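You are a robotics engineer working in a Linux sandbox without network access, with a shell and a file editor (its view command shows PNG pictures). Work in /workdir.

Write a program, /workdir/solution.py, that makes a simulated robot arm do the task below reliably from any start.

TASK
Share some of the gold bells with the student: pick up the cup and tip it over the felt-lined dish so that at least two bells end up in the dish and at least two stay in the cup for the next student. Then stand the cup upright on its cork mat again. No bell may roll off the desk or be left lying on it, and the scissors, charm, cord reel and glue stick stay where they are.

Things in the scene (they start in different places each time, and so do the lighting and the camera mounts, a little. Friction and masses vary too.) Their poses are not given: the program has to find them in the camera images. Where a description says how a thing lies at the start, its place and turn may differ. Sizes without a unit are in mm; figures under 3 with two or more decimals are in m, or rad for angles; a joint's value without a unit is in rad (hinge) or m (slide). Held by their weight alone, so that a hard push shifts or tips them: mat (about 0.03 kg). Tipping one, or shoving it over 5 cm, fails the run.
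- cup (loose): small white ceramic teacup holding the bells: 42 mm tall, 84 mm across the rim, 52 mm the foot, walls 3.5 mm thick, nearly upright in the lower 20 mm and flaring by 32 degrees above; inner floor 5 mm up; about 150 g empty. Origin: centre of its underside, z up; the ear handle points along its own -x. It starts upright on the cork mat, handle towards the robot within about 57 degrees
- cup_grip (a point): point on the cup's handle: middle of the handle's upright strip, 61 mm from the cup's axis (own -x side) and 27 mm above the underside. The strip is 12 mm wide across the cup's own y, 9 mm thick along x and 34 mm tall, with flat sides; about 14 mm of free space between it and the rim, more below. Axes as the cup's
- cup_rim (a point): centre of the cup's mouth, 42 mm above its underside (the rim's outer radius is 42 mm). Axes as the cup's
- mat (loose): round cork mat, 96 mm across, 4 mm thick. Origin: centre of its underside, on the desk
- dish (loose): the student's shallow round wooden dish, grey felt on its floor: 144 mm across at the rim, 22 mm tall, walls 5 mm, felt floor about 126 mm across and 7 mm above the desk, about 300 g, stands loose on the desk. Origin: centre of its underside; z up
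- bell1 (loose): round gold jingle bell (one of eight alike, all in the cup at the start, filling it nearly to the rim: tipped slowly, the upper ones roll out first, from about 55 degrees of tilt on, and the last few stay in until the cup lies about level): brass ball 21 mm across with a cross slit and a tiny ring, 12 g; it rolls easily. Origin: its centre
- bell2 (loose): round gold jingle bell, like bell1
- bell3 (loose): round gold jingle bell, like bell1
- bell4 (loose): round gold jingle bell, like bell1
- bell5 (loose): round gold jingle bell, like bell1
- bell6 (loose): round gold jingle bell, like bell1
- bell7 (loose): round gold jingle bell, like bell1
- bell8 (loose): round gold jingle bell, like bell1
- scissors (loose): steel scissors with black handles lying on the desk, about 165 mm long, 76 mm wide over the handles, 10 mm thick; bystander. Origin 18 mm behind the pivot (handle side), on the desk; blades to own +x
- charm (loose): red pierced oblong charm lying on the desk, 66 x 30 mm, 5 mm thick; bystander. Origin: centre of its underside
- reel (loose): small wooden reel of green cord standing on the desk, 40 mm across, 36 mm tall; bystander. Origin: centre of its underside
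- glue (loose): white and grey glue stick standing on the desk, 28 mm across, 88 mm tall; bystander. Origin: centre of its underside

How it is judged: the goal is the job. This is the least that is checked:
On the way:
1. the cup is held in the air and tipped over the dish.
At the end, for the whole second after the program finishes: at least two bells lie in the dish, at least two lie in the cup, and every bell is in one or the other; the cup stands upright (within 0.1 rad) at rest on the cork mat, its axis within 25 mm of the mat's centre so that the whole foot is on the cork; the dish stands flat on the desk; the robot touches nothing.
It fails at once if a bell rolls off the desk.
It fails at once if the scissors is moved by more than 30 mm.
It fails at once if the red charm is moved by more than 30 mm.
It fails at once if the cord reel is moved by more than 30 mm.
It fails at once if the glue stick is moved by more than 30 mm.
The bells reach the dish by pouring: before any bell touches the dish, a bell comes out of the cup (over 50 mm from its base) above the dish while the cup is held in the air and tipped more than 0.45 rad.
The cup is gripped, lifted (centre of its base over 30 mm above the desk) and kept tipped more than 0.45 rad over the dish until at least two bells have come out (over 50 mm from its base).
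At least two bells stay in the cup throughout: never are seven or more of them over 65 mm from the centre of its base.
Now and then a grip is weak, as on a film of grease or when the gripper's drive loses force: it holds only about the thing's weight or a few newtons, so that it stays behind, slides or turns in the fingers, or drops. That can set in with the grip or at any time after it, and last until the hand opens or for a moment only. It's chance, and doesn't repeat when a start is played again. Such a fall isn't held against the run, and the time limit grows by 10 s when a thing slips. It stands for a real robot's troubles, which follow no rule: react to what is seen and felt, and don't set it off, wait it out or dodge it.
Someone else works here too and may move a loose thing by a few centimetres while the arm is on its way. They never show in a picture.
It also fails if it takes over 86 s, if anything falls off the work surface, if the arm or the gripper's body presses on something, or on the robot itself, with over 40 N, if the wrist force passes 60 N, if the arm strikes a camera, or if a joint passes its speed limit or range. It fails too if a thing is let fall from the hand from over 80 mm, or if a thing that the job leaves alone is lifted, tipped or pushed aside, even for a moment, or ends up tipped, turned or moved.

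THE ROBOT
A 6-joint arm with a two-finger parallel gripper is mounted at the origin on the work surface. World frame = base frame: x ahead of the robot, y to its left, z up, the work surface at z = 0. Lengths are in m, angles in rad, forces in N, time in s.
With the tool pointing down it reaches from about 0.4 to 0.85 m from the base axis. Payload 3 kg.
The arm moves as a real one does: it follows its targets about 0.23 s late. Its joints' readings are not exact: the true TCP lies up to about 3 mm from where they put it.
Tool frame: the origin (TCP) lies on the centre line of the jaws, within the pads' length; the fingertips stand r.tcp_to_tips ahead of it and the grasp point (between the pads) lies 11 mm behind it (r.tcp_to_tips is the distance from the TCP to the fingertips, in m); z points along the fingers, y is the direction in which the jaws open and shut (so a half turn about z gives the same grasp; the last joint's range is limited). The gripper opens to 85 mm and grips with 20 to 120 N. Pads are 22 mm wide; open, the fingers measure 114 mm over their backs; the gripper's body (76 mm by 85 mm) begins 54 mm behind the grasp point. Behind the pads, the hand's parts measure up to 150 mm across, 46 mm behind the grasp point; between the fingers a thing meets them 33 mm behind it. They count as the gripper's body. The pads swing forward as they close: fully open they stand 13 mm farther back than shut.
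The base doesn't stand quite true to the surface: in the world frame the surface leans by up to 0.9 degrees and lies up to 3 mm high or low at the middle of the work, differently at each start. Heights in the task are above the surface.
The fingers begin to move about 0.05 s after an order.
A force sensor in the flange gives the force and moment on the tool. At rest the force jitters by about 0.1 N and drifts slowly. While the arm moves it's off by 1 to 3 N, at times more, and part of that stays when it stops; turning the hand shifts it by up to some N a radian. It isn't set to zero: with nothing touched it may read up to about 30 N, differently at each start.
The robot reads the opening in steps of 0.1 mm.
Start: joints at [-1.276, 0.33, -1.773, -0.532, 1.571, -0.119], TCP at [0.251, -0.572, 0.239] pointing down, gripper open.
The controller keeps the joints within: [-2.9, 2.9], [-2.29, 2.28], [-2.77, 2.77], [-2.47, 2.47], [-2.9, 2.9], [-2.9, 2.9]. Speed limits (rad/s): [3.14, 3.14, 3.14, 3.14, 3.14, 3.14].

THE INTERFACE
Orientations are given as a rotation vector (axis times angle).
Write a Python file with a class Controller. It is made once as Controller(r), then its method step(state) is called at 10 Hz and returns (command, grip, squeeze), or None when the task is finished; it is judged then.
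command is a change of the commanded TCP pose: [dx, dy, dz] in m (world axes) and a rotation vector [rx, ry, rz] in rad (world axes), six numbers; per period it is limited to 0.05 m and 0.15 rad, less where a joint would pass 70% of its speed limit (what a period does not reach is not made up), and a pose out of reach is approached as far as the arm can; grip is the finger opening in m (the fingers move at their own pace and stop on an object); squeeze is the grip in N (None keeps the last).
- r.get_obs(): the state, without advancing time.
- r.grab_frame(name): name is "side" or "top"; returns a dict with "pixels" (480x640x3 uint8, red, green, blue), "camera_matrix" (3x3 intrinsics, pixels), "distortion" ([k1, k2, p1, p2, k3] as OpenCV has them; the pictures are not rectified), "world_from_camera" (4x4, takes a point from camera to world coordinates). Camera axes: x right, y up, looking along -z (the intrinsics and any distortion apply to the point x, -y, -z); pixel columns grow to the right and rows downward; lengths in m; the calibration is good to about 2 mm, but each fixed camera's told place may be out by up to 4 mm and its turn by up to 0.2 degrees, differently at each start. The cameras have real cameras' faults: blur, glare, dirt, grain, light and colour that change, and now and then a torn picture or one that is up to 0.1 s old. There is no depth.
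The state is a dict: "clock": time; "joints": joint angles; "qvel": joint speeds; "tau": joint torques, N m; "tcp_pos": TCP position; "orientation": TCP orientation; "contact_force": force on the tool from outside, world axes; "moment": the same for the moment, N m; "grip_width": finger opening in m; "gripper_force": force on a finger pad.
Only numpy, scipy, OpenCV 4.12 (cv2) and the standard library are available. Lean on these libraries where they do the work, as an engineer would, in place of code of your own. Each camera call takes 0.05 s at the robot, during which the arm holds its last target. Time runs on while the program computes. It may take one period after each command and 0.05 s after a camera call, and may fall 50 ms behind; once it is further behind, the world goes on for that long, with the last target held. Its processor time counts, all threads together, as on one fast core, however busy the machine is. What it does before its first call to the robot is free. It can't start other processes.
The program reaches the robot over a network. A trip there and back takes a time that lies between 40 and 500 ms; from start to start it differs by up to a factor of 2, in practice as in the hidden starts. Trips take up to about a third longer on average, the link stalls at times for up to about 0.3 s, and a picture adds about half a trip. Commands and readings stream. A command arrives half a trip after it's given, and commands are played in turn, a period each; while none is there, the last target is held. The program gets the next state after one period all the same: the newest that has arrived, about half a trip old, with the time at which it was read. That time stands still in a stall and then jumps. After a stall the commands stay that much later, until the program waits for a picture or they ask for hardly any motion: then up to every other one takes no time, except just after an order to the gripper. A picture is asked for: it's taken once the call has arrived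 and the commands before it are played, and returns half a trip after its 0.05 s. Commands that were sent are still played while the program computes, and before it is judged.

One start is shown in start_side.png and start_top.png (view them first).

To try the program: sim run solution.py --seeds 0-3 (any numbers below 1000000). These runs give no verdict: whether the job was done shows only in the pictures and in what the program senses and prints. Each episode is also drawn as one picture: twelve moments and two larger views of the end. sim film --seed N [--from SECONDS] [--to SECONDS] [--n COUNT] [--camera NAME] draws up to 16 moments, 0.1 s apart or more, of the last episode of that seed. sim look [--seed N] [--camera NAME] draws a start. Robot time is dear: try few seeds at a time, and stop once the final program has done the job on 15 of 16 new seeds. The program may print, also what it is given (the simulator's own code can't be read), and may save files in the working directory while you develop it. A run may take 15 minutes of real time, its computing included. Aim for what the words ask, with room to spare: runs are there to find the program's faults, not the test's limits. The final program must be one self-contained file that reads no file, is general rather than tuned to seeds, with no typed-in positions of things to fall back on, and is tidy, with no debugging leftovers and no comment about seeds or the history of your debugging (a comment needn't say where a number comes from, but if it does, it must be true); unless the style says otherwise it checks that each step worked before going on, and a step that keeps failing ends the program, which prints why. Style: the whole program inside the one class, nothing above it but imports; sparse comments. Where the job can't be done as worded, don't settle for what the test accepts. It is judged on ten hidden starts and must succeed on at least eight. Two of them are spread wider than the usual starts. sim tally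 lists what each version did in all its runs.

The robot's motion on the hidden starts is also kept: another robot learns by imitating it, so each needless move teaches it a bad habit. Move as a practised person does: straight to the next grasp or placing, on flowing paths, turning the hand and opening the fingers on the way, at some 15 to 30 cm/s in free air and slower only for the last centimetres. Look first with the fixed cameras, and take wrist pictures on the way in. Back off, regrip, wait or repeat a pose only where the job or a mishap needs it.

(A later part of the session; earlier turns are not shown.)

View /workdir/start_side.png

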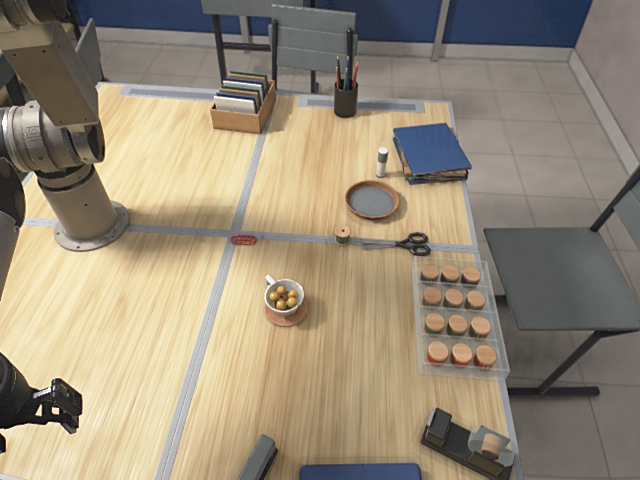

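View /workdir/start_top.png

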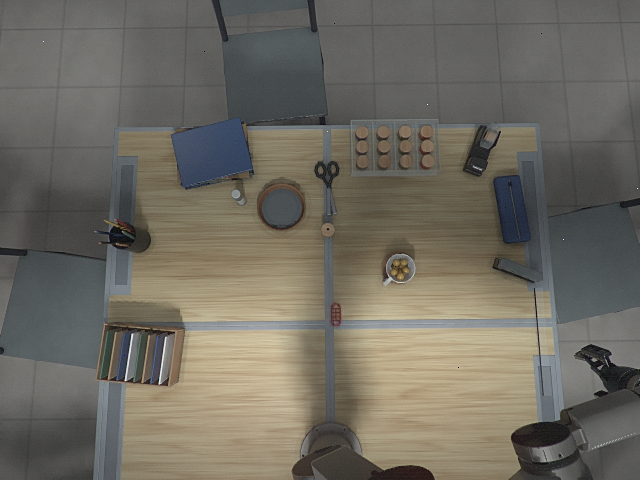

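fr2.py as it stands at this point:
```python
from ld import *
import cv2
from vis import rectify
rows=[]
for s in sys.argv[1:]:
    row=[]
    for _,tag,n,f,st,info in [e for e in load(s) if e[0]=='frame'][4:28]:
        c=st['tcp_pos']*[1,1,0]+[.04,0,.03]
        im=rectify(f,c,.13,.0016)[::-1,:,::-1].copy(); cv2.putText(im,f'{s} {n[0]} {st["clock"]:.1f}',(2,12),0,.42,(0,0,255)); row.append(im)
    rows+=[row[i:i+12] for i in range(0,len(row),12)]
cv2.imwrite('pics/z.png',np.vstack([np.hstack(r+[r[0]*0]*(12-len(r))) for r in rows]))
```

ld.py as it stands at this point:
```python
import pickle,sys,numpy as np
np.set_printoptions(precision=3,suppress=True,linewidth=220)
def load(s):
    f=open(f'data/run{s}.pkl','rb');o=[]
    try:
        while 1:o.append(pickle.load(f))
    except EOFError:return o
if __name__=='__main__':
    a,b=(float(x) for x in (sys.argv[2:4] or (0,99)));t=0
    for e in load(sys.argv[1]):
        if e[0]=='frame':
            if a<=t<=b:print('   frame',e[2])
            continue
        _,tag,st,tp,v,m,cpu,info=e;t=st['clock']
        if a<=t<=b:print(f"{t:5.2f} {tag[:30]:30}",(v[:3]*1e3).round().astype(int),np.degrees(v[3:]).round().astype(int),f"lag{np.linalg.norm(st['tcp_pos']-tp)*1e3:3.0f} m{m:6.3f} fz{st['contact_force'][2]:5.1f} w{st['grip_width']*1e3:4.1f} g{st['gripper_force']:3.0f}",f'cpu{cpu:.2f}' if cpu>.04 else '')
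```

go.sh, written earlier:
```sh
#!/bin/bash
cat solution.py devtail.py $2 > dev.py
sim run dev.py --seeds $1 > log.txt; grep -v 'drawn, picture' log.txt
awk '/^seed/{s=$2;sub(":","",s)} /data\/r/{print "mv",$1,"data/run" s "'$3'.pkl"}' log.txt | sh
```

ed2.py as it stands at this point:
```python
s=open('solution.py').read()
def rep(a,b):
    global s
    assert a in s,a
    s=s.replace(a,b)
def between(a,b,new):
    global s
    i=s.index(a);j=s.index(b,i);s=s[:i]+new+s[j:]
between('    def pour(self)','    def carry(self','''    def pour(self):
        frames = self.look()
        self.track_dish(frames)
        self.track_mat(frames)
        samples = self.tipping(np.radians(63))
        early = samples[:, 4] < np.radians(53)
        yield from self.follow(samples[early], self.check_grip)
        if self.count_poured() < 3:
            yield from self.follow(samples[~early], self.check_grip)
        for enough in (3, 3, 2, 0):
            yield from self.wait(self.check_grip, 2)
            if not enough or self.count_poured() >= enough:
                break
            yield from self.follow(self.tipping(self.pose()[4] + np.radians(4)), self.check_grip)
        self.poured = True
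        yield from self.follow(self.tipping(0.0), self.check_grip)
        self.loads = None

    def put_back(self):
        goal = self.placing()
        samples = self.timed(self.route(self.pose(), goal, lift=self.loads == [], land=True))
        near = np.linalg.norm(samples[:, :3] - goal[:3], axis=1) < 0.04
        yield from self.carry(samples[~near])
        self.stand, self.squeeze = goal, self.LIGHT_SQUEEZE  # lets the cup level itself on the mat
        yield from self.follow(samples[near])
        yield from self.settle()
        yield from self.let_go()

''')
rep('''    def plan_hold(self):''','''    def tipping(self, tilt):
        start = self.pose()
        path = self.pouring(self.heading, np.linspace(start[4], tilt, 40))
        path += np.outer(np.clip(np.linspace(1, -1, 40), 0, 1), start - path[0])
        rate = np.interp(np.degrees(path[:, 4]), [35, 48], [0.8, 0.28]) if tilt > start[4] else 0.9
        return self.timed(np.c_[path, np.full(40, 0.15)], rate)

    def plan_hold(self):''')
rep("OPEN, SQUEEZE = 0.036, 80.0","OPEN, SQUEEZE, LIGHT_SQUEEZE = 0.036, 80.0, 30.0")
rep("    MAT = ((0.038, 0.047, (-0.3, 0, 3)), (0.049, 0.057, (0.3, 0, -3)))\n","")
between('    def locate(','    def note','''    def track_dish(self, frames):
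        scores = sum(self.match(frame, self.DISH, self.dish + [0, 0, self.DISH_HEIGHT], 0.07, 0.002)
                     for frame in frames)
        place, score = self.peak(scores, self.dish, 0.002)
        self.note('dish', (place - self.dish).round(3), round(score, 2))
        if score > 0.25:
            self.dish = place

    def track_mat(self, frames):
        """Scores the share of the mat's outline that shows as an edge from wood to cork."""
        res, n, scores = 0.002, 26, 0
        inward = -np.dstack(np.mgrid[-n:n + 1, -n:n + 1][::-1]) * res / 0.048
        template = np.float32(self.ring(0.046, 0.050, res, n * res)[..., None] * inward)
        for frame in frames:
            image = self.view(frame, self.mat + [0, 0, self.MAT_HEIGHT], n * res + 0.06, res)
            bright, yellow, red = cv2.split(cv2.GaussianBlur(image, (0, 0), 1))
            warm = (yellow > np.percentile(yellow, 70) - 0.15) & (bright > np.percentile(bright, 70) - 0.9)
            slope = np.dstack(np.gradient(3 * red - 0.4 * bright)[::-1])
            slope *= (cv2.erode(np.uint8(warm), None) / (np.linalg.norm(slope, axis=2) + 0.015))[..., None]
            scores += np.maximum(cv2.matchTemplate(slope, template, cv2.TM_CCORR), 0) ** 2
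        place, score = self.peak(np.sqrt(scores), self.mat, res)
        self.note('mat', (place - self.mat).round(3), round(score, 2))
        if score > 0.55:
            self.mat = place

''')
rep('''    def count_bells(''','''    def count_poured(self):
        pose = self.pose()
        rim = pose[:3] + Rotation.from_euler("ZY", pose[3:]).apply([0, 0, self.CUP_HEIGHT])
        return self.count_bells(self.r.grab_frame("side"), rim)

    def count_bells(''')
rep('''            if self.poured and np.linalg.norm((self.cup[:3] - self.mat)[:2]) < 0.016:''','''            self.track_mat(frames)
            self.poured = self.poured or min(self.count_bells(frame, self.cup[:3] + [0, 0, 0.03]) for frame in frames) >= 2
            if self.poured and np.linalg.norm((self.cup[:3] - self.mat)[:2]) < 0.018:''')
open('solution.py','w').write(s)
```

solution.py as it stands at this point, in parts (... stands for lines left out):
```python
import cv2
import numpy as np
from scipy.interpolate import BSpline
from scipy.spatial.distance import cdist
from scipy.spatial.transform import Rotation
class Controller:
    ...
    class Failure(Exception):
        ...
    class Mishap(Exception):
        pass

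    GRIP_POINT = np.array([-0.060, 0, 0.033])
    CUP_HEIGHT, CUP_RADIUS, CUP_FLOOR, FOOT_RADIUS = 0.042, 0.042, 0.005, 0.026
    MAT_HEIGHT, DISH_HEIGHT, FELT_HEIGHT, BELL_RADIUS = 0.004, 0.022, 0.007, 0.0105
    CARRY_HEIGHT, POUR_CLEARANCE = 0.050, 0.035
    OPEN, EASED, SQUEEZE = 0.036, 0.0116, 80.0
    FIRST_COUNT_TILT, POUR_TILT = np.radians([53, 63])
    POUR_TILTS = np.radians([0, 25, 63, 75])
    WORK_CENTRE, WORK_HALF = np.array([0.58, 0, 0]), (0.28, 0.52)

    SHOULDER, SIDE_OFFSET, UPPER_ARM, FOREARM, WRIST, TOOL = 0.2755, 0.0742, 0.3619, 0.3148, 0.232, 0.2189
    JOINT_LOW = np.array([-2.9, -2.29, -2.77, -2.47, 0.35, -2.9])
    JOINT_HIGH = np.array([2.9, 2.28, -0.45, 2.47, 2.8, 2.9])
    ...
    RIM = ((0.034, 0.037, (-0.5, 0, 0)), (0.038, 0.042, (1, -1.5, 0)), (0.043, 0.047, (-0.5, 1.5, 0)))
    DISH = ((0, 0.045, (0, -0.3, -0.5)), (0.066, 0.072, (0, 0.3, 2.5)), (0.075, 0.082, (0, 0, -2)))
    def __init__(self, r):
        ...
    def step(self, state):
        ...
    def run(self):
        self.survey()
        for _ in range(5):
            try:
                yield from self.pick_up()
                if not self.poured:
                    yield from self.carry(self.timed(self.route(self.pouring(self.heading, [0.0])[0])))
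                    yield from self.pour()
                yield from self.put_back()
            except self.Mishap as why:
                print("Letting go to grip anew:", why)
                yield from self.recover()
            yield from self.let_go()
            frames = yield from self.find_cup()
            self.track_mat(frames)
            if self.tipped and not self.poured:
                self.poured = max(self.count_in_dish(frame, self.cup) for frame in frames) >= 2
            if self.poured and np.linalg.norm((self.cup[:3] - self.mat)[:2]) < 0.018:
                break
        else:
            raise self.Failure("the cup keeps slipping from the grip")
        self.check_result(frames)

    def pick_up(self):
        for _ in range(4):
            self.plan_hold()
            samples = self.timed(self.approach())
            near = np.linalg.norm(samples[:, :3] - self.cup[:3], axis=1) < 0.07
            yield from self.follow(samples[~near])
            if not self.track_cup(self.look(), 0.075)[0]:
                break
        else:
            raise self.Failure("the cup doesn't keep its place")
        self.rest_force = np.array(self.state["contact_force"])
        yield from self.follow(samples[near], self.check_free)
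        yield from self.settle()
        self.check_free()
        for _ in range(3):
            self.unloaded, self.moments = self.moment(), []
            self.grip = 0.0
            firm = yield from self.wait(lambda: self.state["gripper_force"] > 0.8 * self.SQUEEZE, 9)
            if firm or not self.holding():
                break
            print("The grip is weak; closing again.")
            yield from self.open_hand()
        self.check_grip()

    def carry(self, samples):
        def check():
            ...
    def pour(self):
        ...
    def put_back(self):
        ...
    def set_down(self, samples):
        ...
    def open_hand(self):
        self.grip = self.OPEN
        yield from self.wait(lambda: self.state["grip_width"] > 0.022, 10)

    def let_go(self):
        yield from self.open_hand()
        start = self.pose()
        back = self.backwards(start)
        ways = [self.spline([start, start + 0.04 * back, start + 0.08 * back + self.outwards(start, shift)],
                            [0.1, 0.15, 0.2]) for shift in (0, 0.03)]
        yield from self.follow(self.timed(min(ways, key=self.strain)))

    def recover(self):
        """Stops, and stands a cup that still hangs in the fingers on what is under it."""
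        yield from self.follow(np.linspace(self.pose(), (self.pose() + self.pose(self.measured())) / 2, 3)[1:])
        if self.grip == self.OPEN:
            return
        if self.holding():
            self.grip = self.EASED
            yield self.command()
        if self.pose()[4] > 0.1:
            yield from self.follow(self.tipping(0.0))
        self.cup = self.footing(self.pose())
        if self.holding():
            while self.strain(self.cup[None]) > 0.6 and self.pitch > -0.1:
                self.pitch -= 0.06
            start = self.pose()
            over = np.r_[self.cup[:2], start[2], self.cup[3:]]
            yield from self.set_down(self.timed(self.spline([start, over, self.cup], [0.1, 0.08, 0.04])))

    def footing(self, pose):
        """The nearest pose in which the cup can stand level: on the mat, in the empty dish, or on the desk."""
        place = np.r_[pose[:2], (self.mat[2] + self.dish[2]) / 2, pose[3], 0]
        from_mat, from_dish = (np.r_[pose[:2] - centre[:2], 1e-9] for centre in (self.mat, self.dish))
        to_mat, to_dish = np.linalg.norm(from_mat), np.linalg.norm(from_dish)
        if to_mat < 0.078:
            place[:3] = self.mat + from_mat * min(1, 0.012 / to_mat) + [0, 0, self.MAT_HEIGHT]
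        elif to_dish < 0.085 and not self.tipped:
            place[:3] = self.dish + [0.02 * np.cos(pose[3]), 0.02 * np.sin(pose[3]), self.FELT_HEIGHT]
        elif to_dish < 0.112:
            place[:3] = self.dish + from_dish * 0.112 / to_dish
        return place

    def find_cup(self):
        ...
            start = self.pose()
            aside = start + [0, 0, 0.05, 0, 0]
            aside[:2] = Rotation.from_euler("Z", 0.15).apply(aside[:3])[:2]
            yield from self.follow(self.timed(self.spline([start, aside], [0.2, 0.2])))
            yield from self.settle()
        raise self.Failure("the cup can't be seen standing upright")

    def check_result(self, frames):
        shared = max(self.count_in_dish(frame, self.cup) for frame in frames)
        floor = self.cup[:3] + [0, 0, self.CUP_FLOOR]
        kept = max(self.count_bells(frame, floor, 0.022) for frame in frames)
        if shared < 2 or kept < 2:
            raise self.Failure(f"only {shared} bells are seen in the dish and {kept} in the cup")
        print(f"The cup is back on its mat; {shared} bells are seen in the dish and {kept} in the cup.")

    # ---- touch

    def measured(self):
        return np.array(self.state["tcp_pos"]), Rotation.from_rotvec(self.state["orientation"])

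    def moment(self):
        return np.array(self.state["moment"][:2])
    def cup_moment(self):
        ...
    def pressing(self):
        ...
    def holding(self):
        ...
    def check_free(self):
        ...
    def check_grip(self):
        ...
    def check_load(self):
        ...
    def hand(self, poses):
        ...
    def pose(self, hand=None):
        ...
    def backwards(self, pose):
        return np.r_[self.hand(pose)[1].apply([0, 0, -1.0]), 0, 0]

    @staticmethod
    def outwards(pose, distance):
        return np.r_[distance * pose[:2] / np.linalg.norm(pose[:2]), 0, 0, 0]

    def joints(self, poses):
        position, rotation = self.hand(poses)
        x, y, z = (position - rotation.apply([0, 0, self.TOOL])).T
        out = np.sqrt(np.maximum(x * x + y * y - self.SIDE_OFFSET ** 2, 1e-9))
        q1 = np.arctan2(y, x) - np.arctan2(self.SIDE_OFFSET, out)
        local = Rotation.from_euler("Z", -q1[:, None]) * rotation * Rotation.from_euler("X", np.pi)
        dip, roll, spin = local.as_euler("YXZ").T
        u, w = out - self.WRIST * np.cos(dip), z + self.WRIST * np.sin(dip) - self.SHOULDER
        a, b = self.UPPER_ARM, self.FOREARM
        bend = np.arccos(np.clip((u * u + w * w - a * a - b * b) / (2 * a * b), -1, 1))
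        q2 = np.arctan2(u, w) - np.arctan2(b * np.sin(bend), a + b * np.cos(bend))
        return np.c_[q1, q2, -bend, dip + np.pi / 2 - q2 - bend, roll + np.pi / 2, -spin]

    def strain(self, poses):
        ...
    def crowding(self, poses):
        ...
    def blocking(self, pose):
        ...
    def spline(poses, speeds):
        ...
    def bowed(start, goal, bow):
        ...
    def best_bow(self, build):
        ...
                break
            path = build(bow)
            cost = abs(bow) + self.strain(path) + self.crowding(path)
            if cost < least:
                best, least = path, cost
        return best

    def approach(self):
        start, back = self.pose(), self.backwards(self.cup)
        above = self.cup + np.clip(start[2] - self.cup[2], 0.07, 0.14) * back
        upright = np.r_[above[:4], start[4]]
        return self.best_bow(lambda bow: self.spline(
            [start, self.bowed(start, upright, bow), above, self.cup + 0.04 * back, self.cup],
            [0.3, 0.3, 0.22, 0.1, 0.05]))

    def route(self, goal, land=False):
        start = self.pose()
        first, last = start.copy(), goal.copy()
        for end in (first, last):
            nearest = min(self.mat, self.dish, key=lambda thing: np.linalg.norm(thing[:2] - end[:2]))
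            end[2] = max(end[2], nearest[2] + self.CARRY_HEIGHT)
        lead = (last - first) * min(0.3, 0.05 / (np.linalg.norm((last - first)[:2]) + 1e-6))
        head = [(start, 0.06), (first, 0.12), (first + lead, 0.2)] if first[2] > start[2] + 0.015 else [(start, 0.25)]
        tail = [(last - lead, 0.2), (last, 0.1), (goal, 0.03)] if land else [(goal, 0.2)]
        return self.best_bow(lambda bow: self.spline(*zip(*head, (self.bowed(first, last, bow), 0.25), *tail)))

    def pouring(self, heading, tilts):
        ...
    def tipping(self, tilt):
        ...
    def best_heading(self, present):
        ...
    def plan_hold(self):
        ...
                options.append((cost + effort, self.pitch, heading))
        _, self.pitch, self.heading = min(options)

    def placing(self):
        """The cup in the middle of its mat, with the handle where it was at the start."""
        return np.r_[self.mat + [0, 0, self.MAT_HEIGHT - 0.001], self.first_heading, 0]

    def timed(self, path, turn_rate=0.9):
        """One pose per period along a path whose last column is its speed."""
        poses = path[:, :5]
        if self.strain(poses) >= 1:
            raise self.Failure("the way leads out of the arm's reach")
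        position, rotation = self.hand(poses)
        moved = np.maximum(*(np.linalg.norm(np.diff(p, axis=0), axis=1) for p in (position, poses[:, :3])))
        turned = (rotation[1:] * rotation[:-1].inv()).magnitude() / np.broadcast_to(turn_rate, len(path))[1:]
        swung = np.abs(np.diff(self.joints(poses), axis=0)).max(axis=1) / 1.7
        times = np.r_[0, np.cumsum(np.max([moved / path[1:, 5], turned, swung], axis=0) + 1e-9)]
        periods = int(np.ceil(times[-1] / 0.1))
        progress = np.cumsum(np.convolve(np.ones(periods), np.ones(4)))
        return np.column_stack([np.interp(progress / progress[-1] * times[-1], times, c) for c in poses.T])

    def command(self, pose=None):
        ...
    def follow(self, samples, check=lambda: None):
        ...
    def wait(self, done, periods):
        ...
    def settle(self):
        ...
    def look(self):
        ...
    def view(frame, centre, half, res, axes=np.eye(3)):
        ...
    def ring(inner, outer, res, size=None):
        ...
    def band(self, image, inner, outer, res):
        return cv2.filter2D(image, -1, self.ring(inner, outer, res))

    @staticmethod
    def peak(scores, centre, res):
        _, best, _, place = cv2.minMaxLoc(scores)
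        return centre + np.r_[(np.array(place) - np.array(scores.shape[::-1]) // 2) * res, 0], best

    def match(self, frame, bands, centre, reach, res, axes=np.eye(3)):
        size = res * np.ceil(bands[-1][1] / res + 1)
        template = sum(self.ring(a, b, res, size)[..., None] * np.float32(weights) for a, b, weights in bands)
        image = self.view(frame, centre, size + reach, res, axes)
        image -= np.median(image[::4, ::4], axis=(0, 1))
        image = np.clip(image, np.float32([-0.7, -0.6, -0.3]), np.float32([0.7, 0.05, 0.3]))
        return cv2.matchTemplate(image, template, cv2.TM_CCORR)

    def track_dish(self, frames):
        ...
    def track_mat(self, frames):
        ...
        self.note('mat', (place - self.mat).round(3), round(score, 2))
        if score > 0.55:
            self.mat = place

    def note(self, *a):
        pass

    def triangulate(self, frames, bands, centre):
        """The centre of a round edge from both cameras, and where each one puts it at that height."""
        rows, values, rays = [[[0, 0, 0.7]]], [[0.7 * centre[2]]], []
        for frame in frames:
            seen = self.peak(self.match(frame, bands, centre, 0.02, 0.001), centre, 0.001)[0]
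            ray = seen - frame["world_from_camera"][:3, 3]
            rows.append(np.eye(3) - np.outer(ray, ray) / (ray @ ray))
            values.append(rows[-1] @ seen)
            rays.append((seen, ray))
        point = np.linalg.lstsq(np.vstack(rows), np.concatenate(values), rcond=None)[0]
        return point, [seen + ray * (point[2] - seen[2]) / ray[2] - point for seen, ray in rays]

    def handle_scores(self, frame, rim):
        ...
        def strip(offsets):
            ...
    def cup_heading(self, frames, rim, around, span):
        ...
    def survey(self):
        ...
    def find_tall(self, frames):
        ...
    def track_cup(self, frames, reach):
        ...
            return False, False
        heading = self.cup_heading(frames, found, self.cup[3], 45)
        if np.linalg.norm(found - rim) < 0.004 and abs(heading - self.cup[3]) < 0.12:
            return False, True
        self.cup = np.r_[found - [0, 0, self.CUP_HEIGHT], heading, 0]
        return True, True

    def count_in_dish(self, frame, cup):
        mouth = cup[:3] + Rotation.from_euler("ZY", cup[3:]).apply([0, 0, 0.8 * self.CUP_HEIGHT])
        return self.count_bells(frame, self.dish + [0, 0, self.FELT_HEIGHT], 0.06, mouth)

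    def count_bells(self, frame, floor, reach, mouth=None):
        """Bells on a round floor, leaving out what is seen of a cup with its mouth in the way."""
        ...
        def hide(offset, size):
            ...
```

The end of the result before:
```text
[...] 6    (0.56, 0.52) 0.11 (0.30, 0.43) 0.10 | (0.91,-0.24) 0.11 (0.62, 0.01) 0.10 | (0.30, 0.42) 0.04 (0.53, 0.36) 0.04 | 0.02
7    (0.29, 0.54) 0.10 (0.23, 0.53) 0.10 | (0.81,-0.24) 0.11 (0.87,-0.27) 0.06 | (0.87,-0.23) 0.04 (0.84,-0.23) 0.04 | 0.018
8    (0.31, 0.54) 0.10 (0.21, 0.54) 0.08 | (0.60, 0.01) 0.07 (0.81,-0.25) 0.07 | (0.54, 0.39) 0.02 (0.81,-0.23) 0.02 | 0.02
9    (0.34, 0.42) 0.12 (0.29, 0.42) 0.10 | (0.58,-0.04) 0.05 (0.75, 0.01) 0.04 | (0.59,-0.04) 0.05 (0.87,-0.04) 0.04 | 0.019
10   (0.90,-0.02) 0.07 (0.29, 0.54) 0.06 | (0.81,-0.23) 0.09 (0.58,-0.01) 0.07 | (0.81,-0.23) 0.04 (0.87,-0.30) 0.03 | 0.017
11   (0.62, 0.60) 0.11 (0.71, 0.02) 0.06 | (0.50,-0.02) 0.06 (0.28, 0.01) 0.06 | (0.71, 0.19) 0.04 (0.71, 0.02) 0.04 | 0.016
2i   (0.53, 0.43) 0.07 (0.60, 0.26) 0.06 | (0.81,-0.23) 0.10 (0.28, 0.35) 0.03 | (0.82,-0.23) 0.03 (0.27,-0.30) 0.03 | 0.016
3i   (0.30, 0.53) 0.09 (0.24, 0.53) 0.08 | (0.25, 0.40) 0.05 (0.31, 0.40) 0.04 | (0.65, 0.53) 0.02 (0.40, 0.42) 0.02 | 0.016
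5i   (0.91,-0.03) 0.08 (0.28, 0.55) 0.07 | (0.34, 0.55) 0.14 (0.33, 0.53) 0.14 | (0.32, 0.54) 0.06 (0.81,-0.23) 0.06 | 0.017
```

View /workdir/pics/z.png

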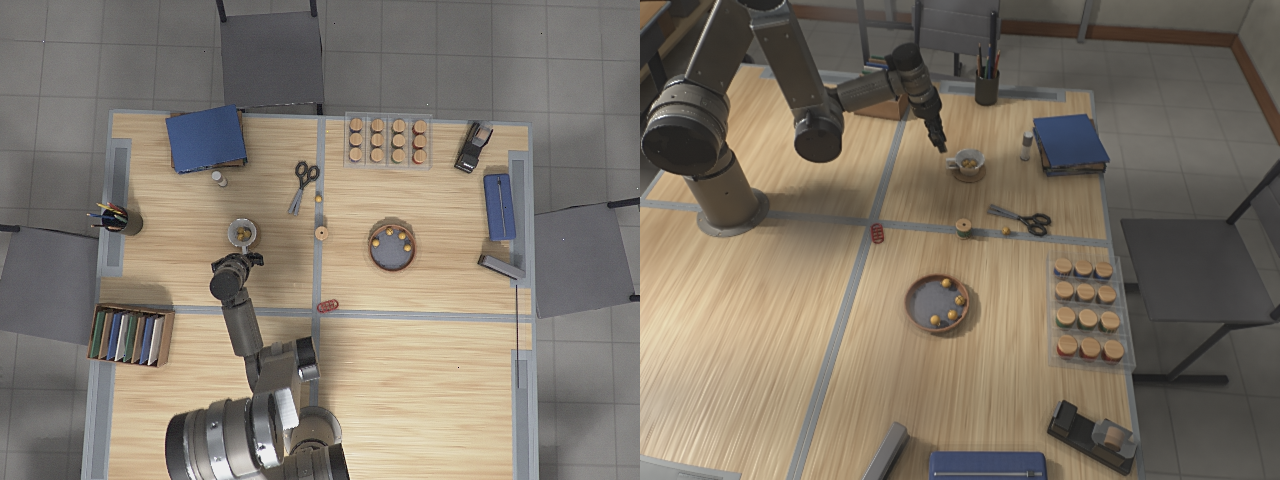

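```bash
cd /workdir; cat > ed4.py <<'E'
exec(open('ed2.py').read().split("between('    def pour")[0])
rep("        self.check_result(frames)\n","        yield from self.account_for_bells(frames)\n")
rep("self.timed(self.approach())","self.timed(self.approach(self.cup))")
between('    def approach','    def route','''    def approach(self, goal):
        start, back = self.pose(), self.backwards(goal)
        above = goal + np.clip(start[2] - goal[2], 0.07, 0.14) * back
        upright = np.r_[above[:4], start[4]]
        return self.best_bow(lambda bow: self.spline(
            [start, self.bowed(start, upright, bow), above, goal + 0.04 * back, goal], [0.3, 0.3, 0.22, 0.1, 0.05]))

''')
rep('''            start = self.pose()
            aside = start + [0, 0, 0.05, 0, 0]
            aside[:2] = Rotation.from_euler("Z", 0.15).apply(aside[:3])[:2]
            yield from self.follow(self.timed(self.spline([start, aside], [0.2, 0.2])))
            yield from self.settle()
''','''            yield from self.clear_view()
''')
between('    def check_result','    # ---- touch','''    def clear_view(self):
        start = self.pose()
        aside = start + [0, 0, 0.06, -0.25, 0]
        aside[:3] = Rotation.from_euler("Z", -0.25).apply(aside[:3])
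        aside += self.outwards(aside, 0.03)
        yield from self.follow(self.timed(self.spline([start, start + [0, 0, 0.06, 0, 0], aside], [0.2] * 3)))
        yield from self.settle()

    def account_for_bells(self, frames):
        looked_again = False
        for _ in range(7):
            shared = max(self.count_in_dish(frame, self.cup) for frame in frames)
            kept = max(self.count_bells(frame, self.cup[:3] + [0, 0, self.CUP_FLOOR], 0.022) for frame in frames)
            stray = self.find_stray(frames)
            if stray is not None:
                print("Fetching a bell from the desk.")
                yield from self.fetch(self.bell_grasp(frames[0], stray))
            elif shared + max(kept, 3) < self.BELLS and not looked_again:
                looked_again = True
                yield from self.clear_view()
            else:
                break
            frames = self.look()
        else:
            raise self.Failure("a bell is still lying on the desk")
        if shared < 2 or kept < 2:
            raise self.Failure(f"only {shared} bells are seen in the dish and {kept} in the cup")
        print(f"The cup is back on its mat; {shared} bells are seen in the dish and {kept} in the cup.")

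    def fetch(self, grasp):
        self.grip = self.WIDE
        samples = self.timed(self.approach(grasp))
        near = np.linalg.norm(samples[:, :3] - grasp[:3], axis=1) < 0.05
        yield from self.follow(samples[~near])
        self.rest_force = np.array(self.state["contact_force"])
        for pose in [*samples[near], *3 * [grasp]]:
            yield self.command(pose)
            if self.pressing() > 7:
                yield self.command(self.pose(self.measured()) + [0, 0, 0.002, 0, 0])
                break
        self.grip = 0.0
        yield from self.wait(lambda: self.state["gripper_force"] > 0.4 * self.SQUEEZE, 9)
        if abs(self.state["grip_width"] - 2 * self.BELL_RADIUS) < 0.005:
            over_felt = self.pinch(self.dish + [0, 0, self.FELT_HEIGHT + 0.018], np.arctan2(self.dish[1], self.dish[0]))
            yield from self.follow(self.timed(self.route(over_felt, land=True)))
            yield from self.settle()
        yield from self.let_go()
        yield from self.clear_view()

''')
rep('self.state["grip_width"] > 0.022','self.state["grip_width"] > 0.025')
rep("OPEN, EASED, SQUEEZE = 0.036, 0.0116, 80.0","WIDE, OPEN, EASED, SQUEEZE = 0.046, 0.036, 0.0116, 80.0\n    BELLS = 8")
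rep('''    def timed(''','''    def pinch(self, ground, heading):
        """The pose that puts the upright hand's fingertips just above a spot."""
        grasp_point = ground + [0, 0, 0.011 + self.r.tcp_to_tips + 0.004]
        return np.r_[grasp_point - Rotation.from_euler("Z", heading).apply(self.GRIP_POINT), heading, 0]

    def timed(''')
rep("place = np.r_[pose[:2], (self.mat[2] + self.dish[2]) / 2, pose[3], 0]","place = np.r_[pose[:2], self.desk_height(pose), pose[3], 0]")
rep('''            nearest = min(self.mat, self.dish, key=lambda thing: np.linalg.norm(thing[:2] - end[:2]))
            end[2] = max(end[2], nearest[2] + self.CARRY_HEIGHT)
''','''            end[2] = max(end[2], self.desk_height(end) + self.CARRY_HEIGHT)
''')
rep('''    def joints(self''','''    def desk_height(self, place):
        known = np.array([self.mat, self.dish])
        return np.average(known[:, 2], weights=1 / (np.linalg.norm(known[:, :2] - place[:2], axis=1) + 0.01))

    def joints(self''')
rep('''    def count_in_dish(''','''    def find_stray(self, frames):
        """The desk under a small gold spot that both cameras see outside cup and dish, or None."""
        res, centre = 0.003, self.WORK_CENTRE + [0, 0, self.desk_height(self.WORK_CENTRE) + self.BELL_RADIUS]
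        spots = []
        for frame in frames:
            bright, yellow, red = cv2.split(self.view(frame, centre, (0.36, 0.6), res))
            gold = cv2.blur(yellow - red, (3, 3))
            broad = cv2.morphologyEx(gold, cv2.MORPH_OPEN, cv2.getStructuringElement(cv2.MORPH_ELLIPSE, (17, 17)))
            spot = (gold - np.maximum(broad, np.median(gold))) * (bright > np.median(bright) - 0.7)
            spots.append(cv2.erode(spot, None))
        scores = np.minimum(spots[0], cv2.dilate(spots[1], np.ones((7, 5))))
        for thing, radius in ((self.cup, 0.055), (self.dish, 0.075)):
            pixel = (thing[:2] - centre[:2]) / res + np.array(scores.shape[::-1]) // 2
            cv2.circle(scores, np.round(pixel).astype(int).tolist(), round(radius / res), 0, -1)
        place, score = self.peak(scores, centre, res)
        self.note('stray', place.round(3), round(score, 2))
        if score < 0.09:
            return None
        return self.triangulate(frames, self.BELL, place, 0.008)[0] * [1, 1, 0] + [0, 0, self.desk_height(place)]

    def bell_grasp(self, frame, ground):
        """A pinch whose fingers come down on the barest desk."""
        self.pitch, options = 0.0, []
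        desk = np.median(self.view(frame, ground, 0.1, 0.005), axis=(0, 1))
        for turn in np.radians([0, 30, -30, 60, -60, 90]):
            pose = self.pinch(ground, np.arctan2(ground[1], ground[0]) + turn)
            axes = Rotation.from_euler("Z", pose[3]).as_matrix()
            odd = np.abs(self.view(frame, ground, (0.016, 0.044), 0.002, axes) - desk).sum(axis=2)
            options.append((odd[:14].mean() + odd[-14:].mean() + 0.03 * abs(turn), pose))
        return min(options, key=lambda option: option[0])[1]

    def count_in_dish(''')
rep("def triangulate(self, frames, bands, centre):","def triangulate(self, frames, bands, centre, reach=0.02):")
rep("self.match(frame, bands, centre, 0.02, 0.001)","self.match(frame, bands, centre, reach, 0.001)")
rep("    DISH = (","    BELL = ((0, 0.009, (0, 1, -1)), (0.013, 0.018, (0, -1, 1)))\n    DISH = (")
rep('''        image = np.clip(image, np.float32([-0.7, -0.6, -0.3]), np.float32([0.7, 0.05, 0.3]))
''','''        yellowest = 0.6 if bands is self.BELL else 0.05
        image = np.clip(image, np.float32([-0.7, -0.6, -0.3]), np.float32([0.7, yellowest, 0.3]))
''')
rep('''    def match(self, frame, bands, centre, reach, res, axes=np.eye(3)):''','''    def match(self, frame, bands, centre, reach, res):''')
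rep("size + reach, res, axes)","size + reach, res)")
open('solution.py','w').write(s)
E
python3 ed4.py
sed "s/__CFG__/{9:('carry',19,99,1,.0119),6:('pour',9,99,1,.0119),1:('carry',16,99,1,.0125),10:('carry',14,3,1,.0119)}/" inj.tpl > inj.py; ./go.sh 9,6,1,10 inj.py i; python3 fr2.py 9i 6i 1i 10i
```

View /workdir/pics/z.png

```text
seed 9: ran (23.29 s, 0.07 s of it while the program computed)
  peaks (forces smoothed over 0.04 s; joint_speed as a share of its limit): {'wrist_N': 6.03, 'joint_speed': 0.28}; upsets: ['dish was moved 22 mm at 5.9 s']
  printed:
    data/r3812_24404.pkl
      3.0 track [0. 0. 0.] 0.7
      5.1 carried 0.84 0.32
      INJECT ('carry', 19, 99, 1, 0.0119) 6.5 [ 0.503  0.027  0.05  -1.288  0.   ]
    Letting go to grip anew: the cup has turned in the fingers
      9.8 track [0.003 0.    0.   ] 0.35
      9.8 mat [0.002 0.    0.   ] 1.05
      10.2 track [0.003 0.    0.   ] 0.39
      12.2 carried 0.97 0.32
      13.0 dish [-0.02 -0.01  0.  ] 0.56
      13.0 mat [ 0.    -0.002  0.   ] 1.06
      14.7 count 0
      15.9 count 5
      18.0 carried 1.17 0.24
      22.0 track [ 0.004 -0.002  0.   ] 0.63
      22.0 mat [-0.004  0.     0.   ] 0.51
      22.0 count 5
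      22.0 count 4
      22.0 count 3
      22.0 count 3
      22.0 stray [ 0.589 -0.039  0.01 ] 0.04
    The cup is back on its mat; 5 bells are seen in the dish and 3 in the cup.
    {'cup': [0.624, -0.24, 0.004, -1.222, 0.0], 'dish': [0.46, 0.05, -0.001], 'mat': [0.619, -0.238, 0.001], 'pitch': 0.384, 'heading': -1.309}
seed 6: ran (23.89 s, 0.15 s of it while the program computed)
  peaks (forces smoothed over 0.04 s; joint_speed as a share of its limit): {'wrist_N': 6.5, 'joint_speed': 0.26}
  printed:
    data/r3814_24404.pkl
      3.9 track [0. 0. 0.] 0.76
      5.9 carried 1.06 0.21
      8.0 dish [ 0.    -0.002  0.   ] 0.82
      8.0 mat [0.006 0.014 0.   ] 0.91
      INJECT ('pour', 9, 99, 1, 0.0119) 8.8 [ 0.688 -0.062  0.049 -1.571  0.668]
      9.7 count 3
      10.0 count 5
      11.8 carried -1.87 0.16
    Letting go to grip anew: the cup has turned in the fingers
      15.0 track [ 0.001 -0.002  0.   ] 0.63
      15.0 mat [0. 0. 0.] 0.83
      15.2 track [ 0.001 -0.002  0.   ] 0.63
      17.7 carried 1.03 0.24
    Letting go to grip anew: the cup has turned in the fingers
      22.5 track [0.003 0.    0.   ] 0.72
      22.5 mat [-0.002 -0.002  0.   ] 0.48
      22.5 count 5
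      22.5 count 5
      22.5 count 3
      22.5 count 2
      22.5 stray [ 0.808 -0.228  0.01 ] 0.05
    The cup is back on its mat; 5 bells are seen in the dish and 3 in the cup.
    {'cup': [0.485, 0.138, 0.006, -0.774, 0.0], 'dish': [0.688, -0.131, -0.002], 'mat': [0.476, 0.146, 0.002], 'pitch': 0.384}
seed 1: ran (25.75 s, 0.08 s of it while the program computed)
  peaks (forces smoothed over 0.04 s; joint_speed as a share of its limit): {'wrist_N': 6.85, 'joint_speed': 0.34}
  printed:
    data/r3813_24404.pkl
      2.5 track [0. 0. 0.] 0.82
      4.6 carried 0.86 0.21
      INJECT ('carry', 16, 99, 1, 0.0125) 5.7 [ 0.522 -0.043  0.045 -0.528  0.   ]
    Letting go to grip anew: the cup has turned in the fingers
      9.0 track [-0.015 -0.03   0.   ] 0.57
      9.0 mat [ 0.012 -0.01   0.   ] 1.11
      9.5 track [0. 0. 0.] 0.64
      11.5 carried 0.86 0.21
      14.4 dish [ 0.002 -0.006  0.   ] 0.7
      14.4 mat [0. 0. 0.] 1.12
      16.1 count 0
      17.2 count 5
      19.2 carried 0.65 0.16
      24.4 track [0.003 0.003 0.   ] 0.74
      24.4 mat [0. 0. 0.] 0.55
      24.4 count 5
      24.4 count 5
      24.4 count 3
      24.4 count 3
      24.4 stray [0.358 0.591 0.005] 0.03
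    The cup is back on its mat; 5 bells are seen in the dish and 3 in the cup.
    {'cup': [0.468, -0.255, -0.001, -0.436, 0.0], 'dish': [0.616, 0.35, -0.007], 'mat': [0.465, -0.258, -0.004], 'pitch': 0.14, 'heading': -0.785}
seed 10: ran (34.74 s, 0.13 s of it while the program computed)
  peaks (forces smoothed over 0.04 s; joint_speed as a share of its limit): {'wrist_N': 17.55, 'joint_speed': 0.45}
  printed:
    data/r3815_24404.pkl
      4.2 track [0.001 0.    0.   ] 0.49
      6.2 carried 0.96 0.32
      INJECT ('carry', 14, 3, 1, 0.0119) 7.1 [0.552 0.052 0.053 0.208 0.   ]
    Letting go to grip anew: the cup has turned in the fingers
      10.3 track [0.    0.002 0.   ] 0.5
      10.3 mat [-0.01  -0.008  0.   ] 0.97
      11.0 track [0.    0.002 0.   ] 0.5
      13.0 carried 1.02 0.27
      14.8 dish [-0.002  0.     0.   ] 0.59
      14.8 mat [0. 0. 0.] 0.97
      16.5 count 0
      17.6 count 4
      19.8 carried 1.11 0.2
      24.1 track [0.001 0.003 0.   ] 0.49
      24.1 mat [ 0.    -0.002  0.   ] 0.6
      24.1 count 4
      24.1 count 4
      24.1 count 3
      24.1 count 0
      24.1 stray [0.688 0.    0.013] 0.2
    Fetching a bell from the desk.
      33.4 count 5
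      33.4 count 5
      33.4 count 3
      33.4 count 2
      33.4 stray [ 0.814 -0.222  0.013] 0.04
    The cup is back on its mat; 5 bells are seen in the dish and 3 in the cup.
    {'cup': [0.577, 0.219, 0.007, 0.175, 0.0], 'dish': [0.544, -0.218, 0.001], 'mat': [0.577, 0.217, 0.004], 'pitch': 0.0, 'heading': 0.262}
4 run
```

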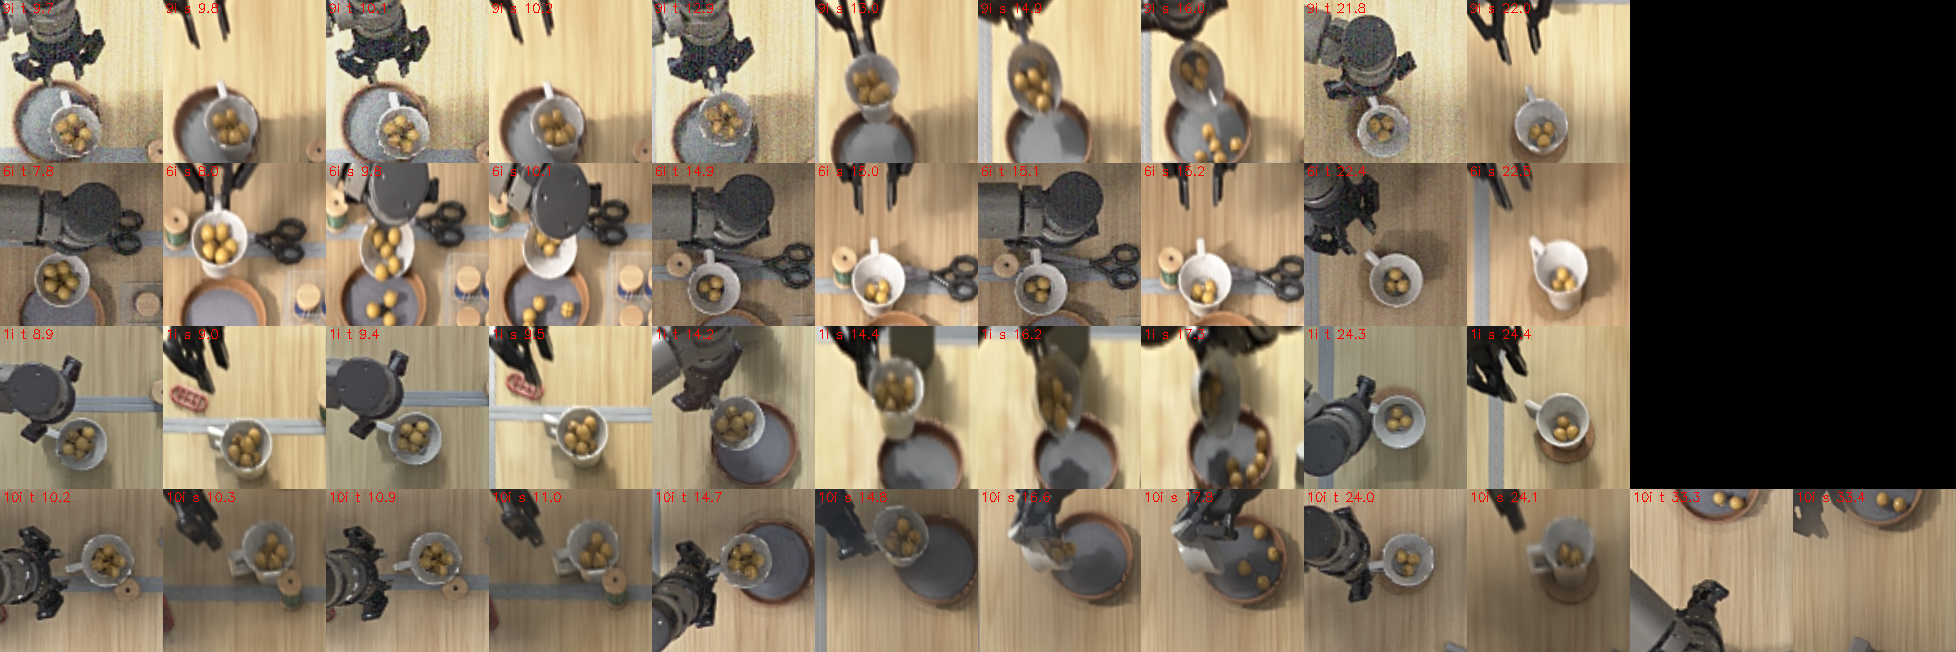

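```bash
cd /workdir; python3 ld.py 6i 17.3 21.5; python3 - <<'E'
from ld import *
for e in load('6i'):
    if e[0]=='state' and 17.3<e[2]['clock']<20: print(round(e[2]['clock'],2),e[2]['moment'],e[2]['joints'])
E
```

```text
17.34 put_back/carry/follow          [655 -23  16] [-84   0] lag 17 m 0.000 fz  4.9 w10.6 g 79 
17.44 put_back/carry/follow          [653 -22  25] [-83   0] lag 26 m 0.000 fz  4.7 w10.6 g 79 
17.54 put_back/carry/follow          [651 -20  35] [-83   0] lag 36 m 0.000 fz  3.9 w10.6 g 79 
17.64 put_back/carry/follow          [647 -16  44] [-81   0] lag 44 m 0.000 fz -1.8 w10.6 g 78 
17.74 put_back/carry/follow          [638  -8  49] [-79   0] lag 49 m 0.000 fz  0.1 w10.6 g 78 
17.84 put_back/carry/follow          [628   2  50] [-76   0] lag 55 m 0.000 fz -0.9 w10.6 g 78 
17.94 put_back/carry/follow          [616  14  50] [-72   0] lag 65 m 0.022 fz -1.7 w10.6 g 78 
18.04 put_back/carry/follow          [602  26  50] [-69   0] lag 79 m 0.030 fz -0.2 w10.6 g 78 
18.14 put_back/carry/follow          [588  40  50] [-64   0] lag 90 m 0.057 fz -1.0 w10.6 g 78 
18.24 put_back/carry/follow          [573  54  50] [-60   0] lag100 m 0.054 fz -1.7 w10.6 g 78 
18.34 put_back/carry/follow          [558  69  51] [-56   0] lag108 m 0.056 fz -1.6 w10.6 g 78 
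18.44 put_back/carry/follow          [542  83  51] [-51   0] lag113 m 0.060 fz -0.4 w10.6 g 78 
18.54 put_back/carry/follow          [528  97  51] [-47   0] lag115 m 0.053 fz -1.3 w10.6 g 78 
18.64 put_back/carry/follow          [514 110  51] [-43   0] lag113 m 0.087 fz -0.2 w10.6 g 78 
18.74 put_back/carry/follow          [502 122  51] [-39   0] lag108 m 0.085 fz -0.0 w10.6 g 78 
18.84 put_back/carry/follow          [491 132  51] [-36   0] lag101 m 0.085 fz  0.9 w10.6 g 78 
18.94 recover/follow                 [505 118  51] [-40   0] lag 60 m 0.131 fz  1.1 w10.6 g 78 
19.04 recover/follow                 [519 105  52] [-44   0] lag 20 m 0.000 fz  0.3 w10.6 g 78 
19.14 recover                        [519 105  52] [-44   0] lag  2 m 0.000 fz -0.7 w10.6 g 78 
19.24 recover/set_down               [518 106  52] [-44   0] lag 13 m 0.000 fz -1.6 w10.6 g 78 
19.34 recover/set_down               [514 110  51] [-44   0] lag 13 m 0.000 fz -0.3 w10.6 g 78 
19.44 recover/set_down               [510 114  51] [-44   0] lag  5 m 0.000 fz  0.6 w11.7 g 19 
19.54 recover/set_down               [504 120  49] [-44   0] lag 11 m 0.000 fz -0.2 w11.7 g 18 
19.64 recover/set_down               [499 125  45] [-44   0] lag 22 m 0.000 fz -0.4 w11.7 g 18 
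19.74 recover/set_down               [494 129  41] [-44   0] lag 30 m 0.000 fz  0.2 w11.7 g 18 
19.84 recover/set_down               [491 132  36] [-44   0] lag 37 m 0.000 fz -0.4 w11.7 g 18 
19.94 recover/set_down               [489 134  31] [-44   0] lag 39 m 0.000 fz -0.9 w11.7 g 18 
20.04 recover/set_down               [487 136  26] [-44   0] lag 36 m 0.000 fz -0.2 w11.7 g 18 
20.14 recover/set_down               [486 137  21] [-44   0] lag 35 m 0.000 fz  0.9 w11.7 g 18 
20.24 recover/set_down               [485 137  16] [-44   0] lag 32 m 0.000 fz  0.5 w11.7 g 18 
20.34 recover/set_down               [485 138  12] [-44   0] lag 29 m 0.000 fz -1.1 w11.7 g 18 
20.44 recover/set_down               [485 138   9] [-44   0] lag 25 m 0.000 fz  0.5 w11.7 g 18 
20.54 recover/set_down               [485 138   7] [-44   0] lag 21 m 0.000 fz  0.9 w11.7 g 18 
20.64 recover/set_down               [485 138   6] [-44   0] lag 16 m 0.000 fz  0.3 w11.7 g 18 
20.74 recover/set_down               [485 138   6] [-44   0] lag 11 m 0.000 fz -0.5 w11.7 g 18 
20.84 recover/set_down               [485 138   6] [-44   0] lag  7 m 0.000 fz  0.3 w11.7 g 18 
20.94 recover/set_down               [485 138   6] [-44   0] lag  4 m 0.000 fz -0.5 w11.7 g 18 
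21.04 let_go/open_hand/wait          [485 138   6] [-44   0] lag  3 m 0.000 fz -0.5 w11.7 g 18 
21.14 let_go/open_hand/wait          [485 138   6] [-44   0] lag  1 m 0.000 fz -0.4 w11.7 g 18 
21.24 let_go/open_hand/wait          [485 138   6] [-44   0] lag  1 m 0.000 fz  1.8 w18.9 g  0 
21.34 let_go/follow                  [484 139   8] [-44   0] lag  2 m 0.000 fz  2.0 w33.7 g  0 
21.44 let_go/follow                  [483 140  13] [-44   0] lag  7 m 0.000 fz  2.1 w36.0 g  0 
17.34 [ 0.627  0.696 -0.688] [ 0.061  0.885 -1.816 -1.148  1.185  1.521]
17.44 [ 0.627  0.691 -0.678] [ 0.061  0.885 -1.816 -1.149  1.185  1.521]
17.54 [ 0.646  0.66  -0.656] [ 0.061  0.885 -1.816 -1.148  1.185  1.521]
17.64 [ 1.17   0.356 -0.493] [ 0.06   0.877 -1.816 -1.142  1.185  1.52 ]
17.74 [ 1.136  0.32  -0.456] [ 0.06   0.861 -1.816 -1.13   1.185  1.52 ]
17.84 [ 1.155  0.331 -0.478] [ 0.061  0.84  -1.824 -1.117  1.185  1.517]
17.94 [ 1.164  0.31  -0.491] [ 0.06   0.816 -1.836 -1.106  1.185  1.512]
18.04 [ 1.035  0.274 -0.455] [ 0.061  0.79  -1.854 -1.101  1.185  1.501]
18.14 [ 1.146  0.378 -0.514] [ 0.07   0.764 -1.884 -1.104  1.185  1.481]
18.24 [ 1.102  0.348 -0.501] [ 0.082  0.744 -1.926 -1.135  1.185  1.453]
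18.34 [ 1.086  0.375 -0.494] [ 0.098  0.728 -1.976 -1.182  1.187  1.417]
18.44 [ 1.101  0.414 -0.535] [ 0.116  0.715 -2.032 -1.242  1.19   1.375]
18.54 [ 1.087  0.462 -0.542] [ 0.136  0.705 -2.093 -1.31   1.194  1.328]
18.64 [ 1.083  0.478 -0.561] [ 0.159  0.699 -2.156 -1.385  1.198  1.278]
18.74 [ 1.093  0.522 -0.588] [ 0.183  0.696 -2.22  -1.464  1.204  1.225]
18.84 [ 1.073  0.61  -0.603] [ 0.209  0.696 -2.282 -1.546  1.211  1.172]
18.94 [ 1.025  0.583 -0.602] [ 0.235  0.696 -2.34  -1.628  1.219  1.121]
19.04 [ 1.046  0.676 -0.621] [ 0.261  0.704 -2.393 -1.707  1.227  1.072]
19.14 [ 1.011  0.729 -0.617] [ 0.286  0.716 -2.44  -1.782  1.235  1.026]
19.24 [ 1.044  0.831 -0.596] [ 0.307  0.73  -2.477 -1.845  1.242  0.989]
19.34 [ 0.913  0.738 -0.637] [ 0.312  0.733 -2.487 -1.862  1.244  0.981]
19.44 [ 0.984  0.76  -0.616] [ 0.31   0.733 -2.478 -1.845  1.244  0.991]
19.54 [ 0.979  0.701 -0.621] [ 0.302  0.731 -2.462 -1.816  1.244  1.008]
19.64 [ 0.968  0.665 -0.616] [ 0.297  0.727 -2.452 -1.801  1.24   1.019]
19.74 [ 0.979  0.723 -0.624] [ 0.296  0.723 -2.45  -1.794  1.237  1.029]
19.84 [ 0.848  0.667 -0.669] [ 0.297  0.72  -2.45  -1.791  1.234  1.04 ]
19.94 [ 1.003  0.655 -0.587] [ 0.307  0.72  -2.451 -1.791  1.232  1.054]
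```

```bash
cd /workdir; cat > det.py <<'E'
from ld import *
from scipy.spatial.transform import Rotation as Rot
import glob,re
for s in sorted(re.findall(r'run(\w+)\.',' '.join(glob.glob('data/run*')))):
    S=[e for e in load(s) if e[0]=='state'];seg=[[]]
    for e in S:
        st=e[2];R=Rot.from_rotvec(st['orientation']);h,lean,_=R.as_euler('ZYX');p=float(e[7].get('pitch',0))
        ok=('carry' in e[1] or 'recover/follow'==e[1]) and st['tcp_pos'][2]>.036 and lean+p<.02 and st['gripper_force']>40
        if ok: seg[-1].append((st['clock'],st['moment'][:2],(.8*np.sin(p)+2.1*(.06+.2*np.sin(p)))*np.array([-np.sin(h),np.cos(h)])))
        elif seg[-1]: seg.append([])
    o=f'{s:4}'
    for g in seg:
        if len(g)<6:continue
        M=np.array([x[1] for x in g]);C=M-np.array([x[2] for x in g])
        f=lambda A:max(np.linalg.norm(A[i-2:i]-np.median(A[max(0,i-6):i-2],0),axis=1).min() for i in range(4,len(A)+1))
        f2=lambda A:max(np.linalg.norm(A[i-2:i,None]-A[i-5:i-3],axis=2).min() for i in range(5,len(A)+1))
        o+=f' | {f(M):.2f} {f(C):.2f} {f2(C):.2f}'
    print(o)
E
python3 det.py
```

```text
0    | 0.08 0.08 0.08 | 0.07 0.06 0.06
1    | 0.04 0.03 0.04 | 0.05 0.04 0.06
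10   | 0.06 0.06 0.06 | 0.06 0.06 0.05
10i  | 0.32 0.32 0.23 | 0.08 0.08 0.05 | 0.04 0.03 0.04
11   | 0.06 0.04 0.04 | 0.06 0.05 0.06
1i   | 0.17 0.17 0.18 | 0.04 0.04 0.04 | 0.04 0.04 0.05
2    | 0.06 0.06 0.05 | 0.08 0.11 0.09
2i   | 0.06 0.05 0.05 | 0.04 0.04 0.04 | 0.07 0.09 0.08
3    | 0.05 0.05 0.04 | 0.15 0.13 0.06
3i   | 0.05 0.05 0.04 | 0.07 0.06 0.06
4    | 0.11 0.08 0.05
5    | 0.10 0.06 0.07
5i   | 0.06 0.06 0.06 | 0.05 0.05 0.03
6    | 0.10 0.05 0.04
6i   | 0.10 0.05 0.04 | 0.13 0.05 0.06
7    | 0.05 0.05 0.05
7i   | 0.05 0.05 0.04 | 0.17 0.17 0.17 | 0.05 0.05 0.05
8    | 0.05 0.04 0.02 | 0.06 0.06 0.06
9    | 0.06 0.06 0.04 | 0.05 0.05 0.03
9i   | 0.22 0.21 0.22 | 0.09 0.09 0.09 | 0.06 0.06 0.06
```

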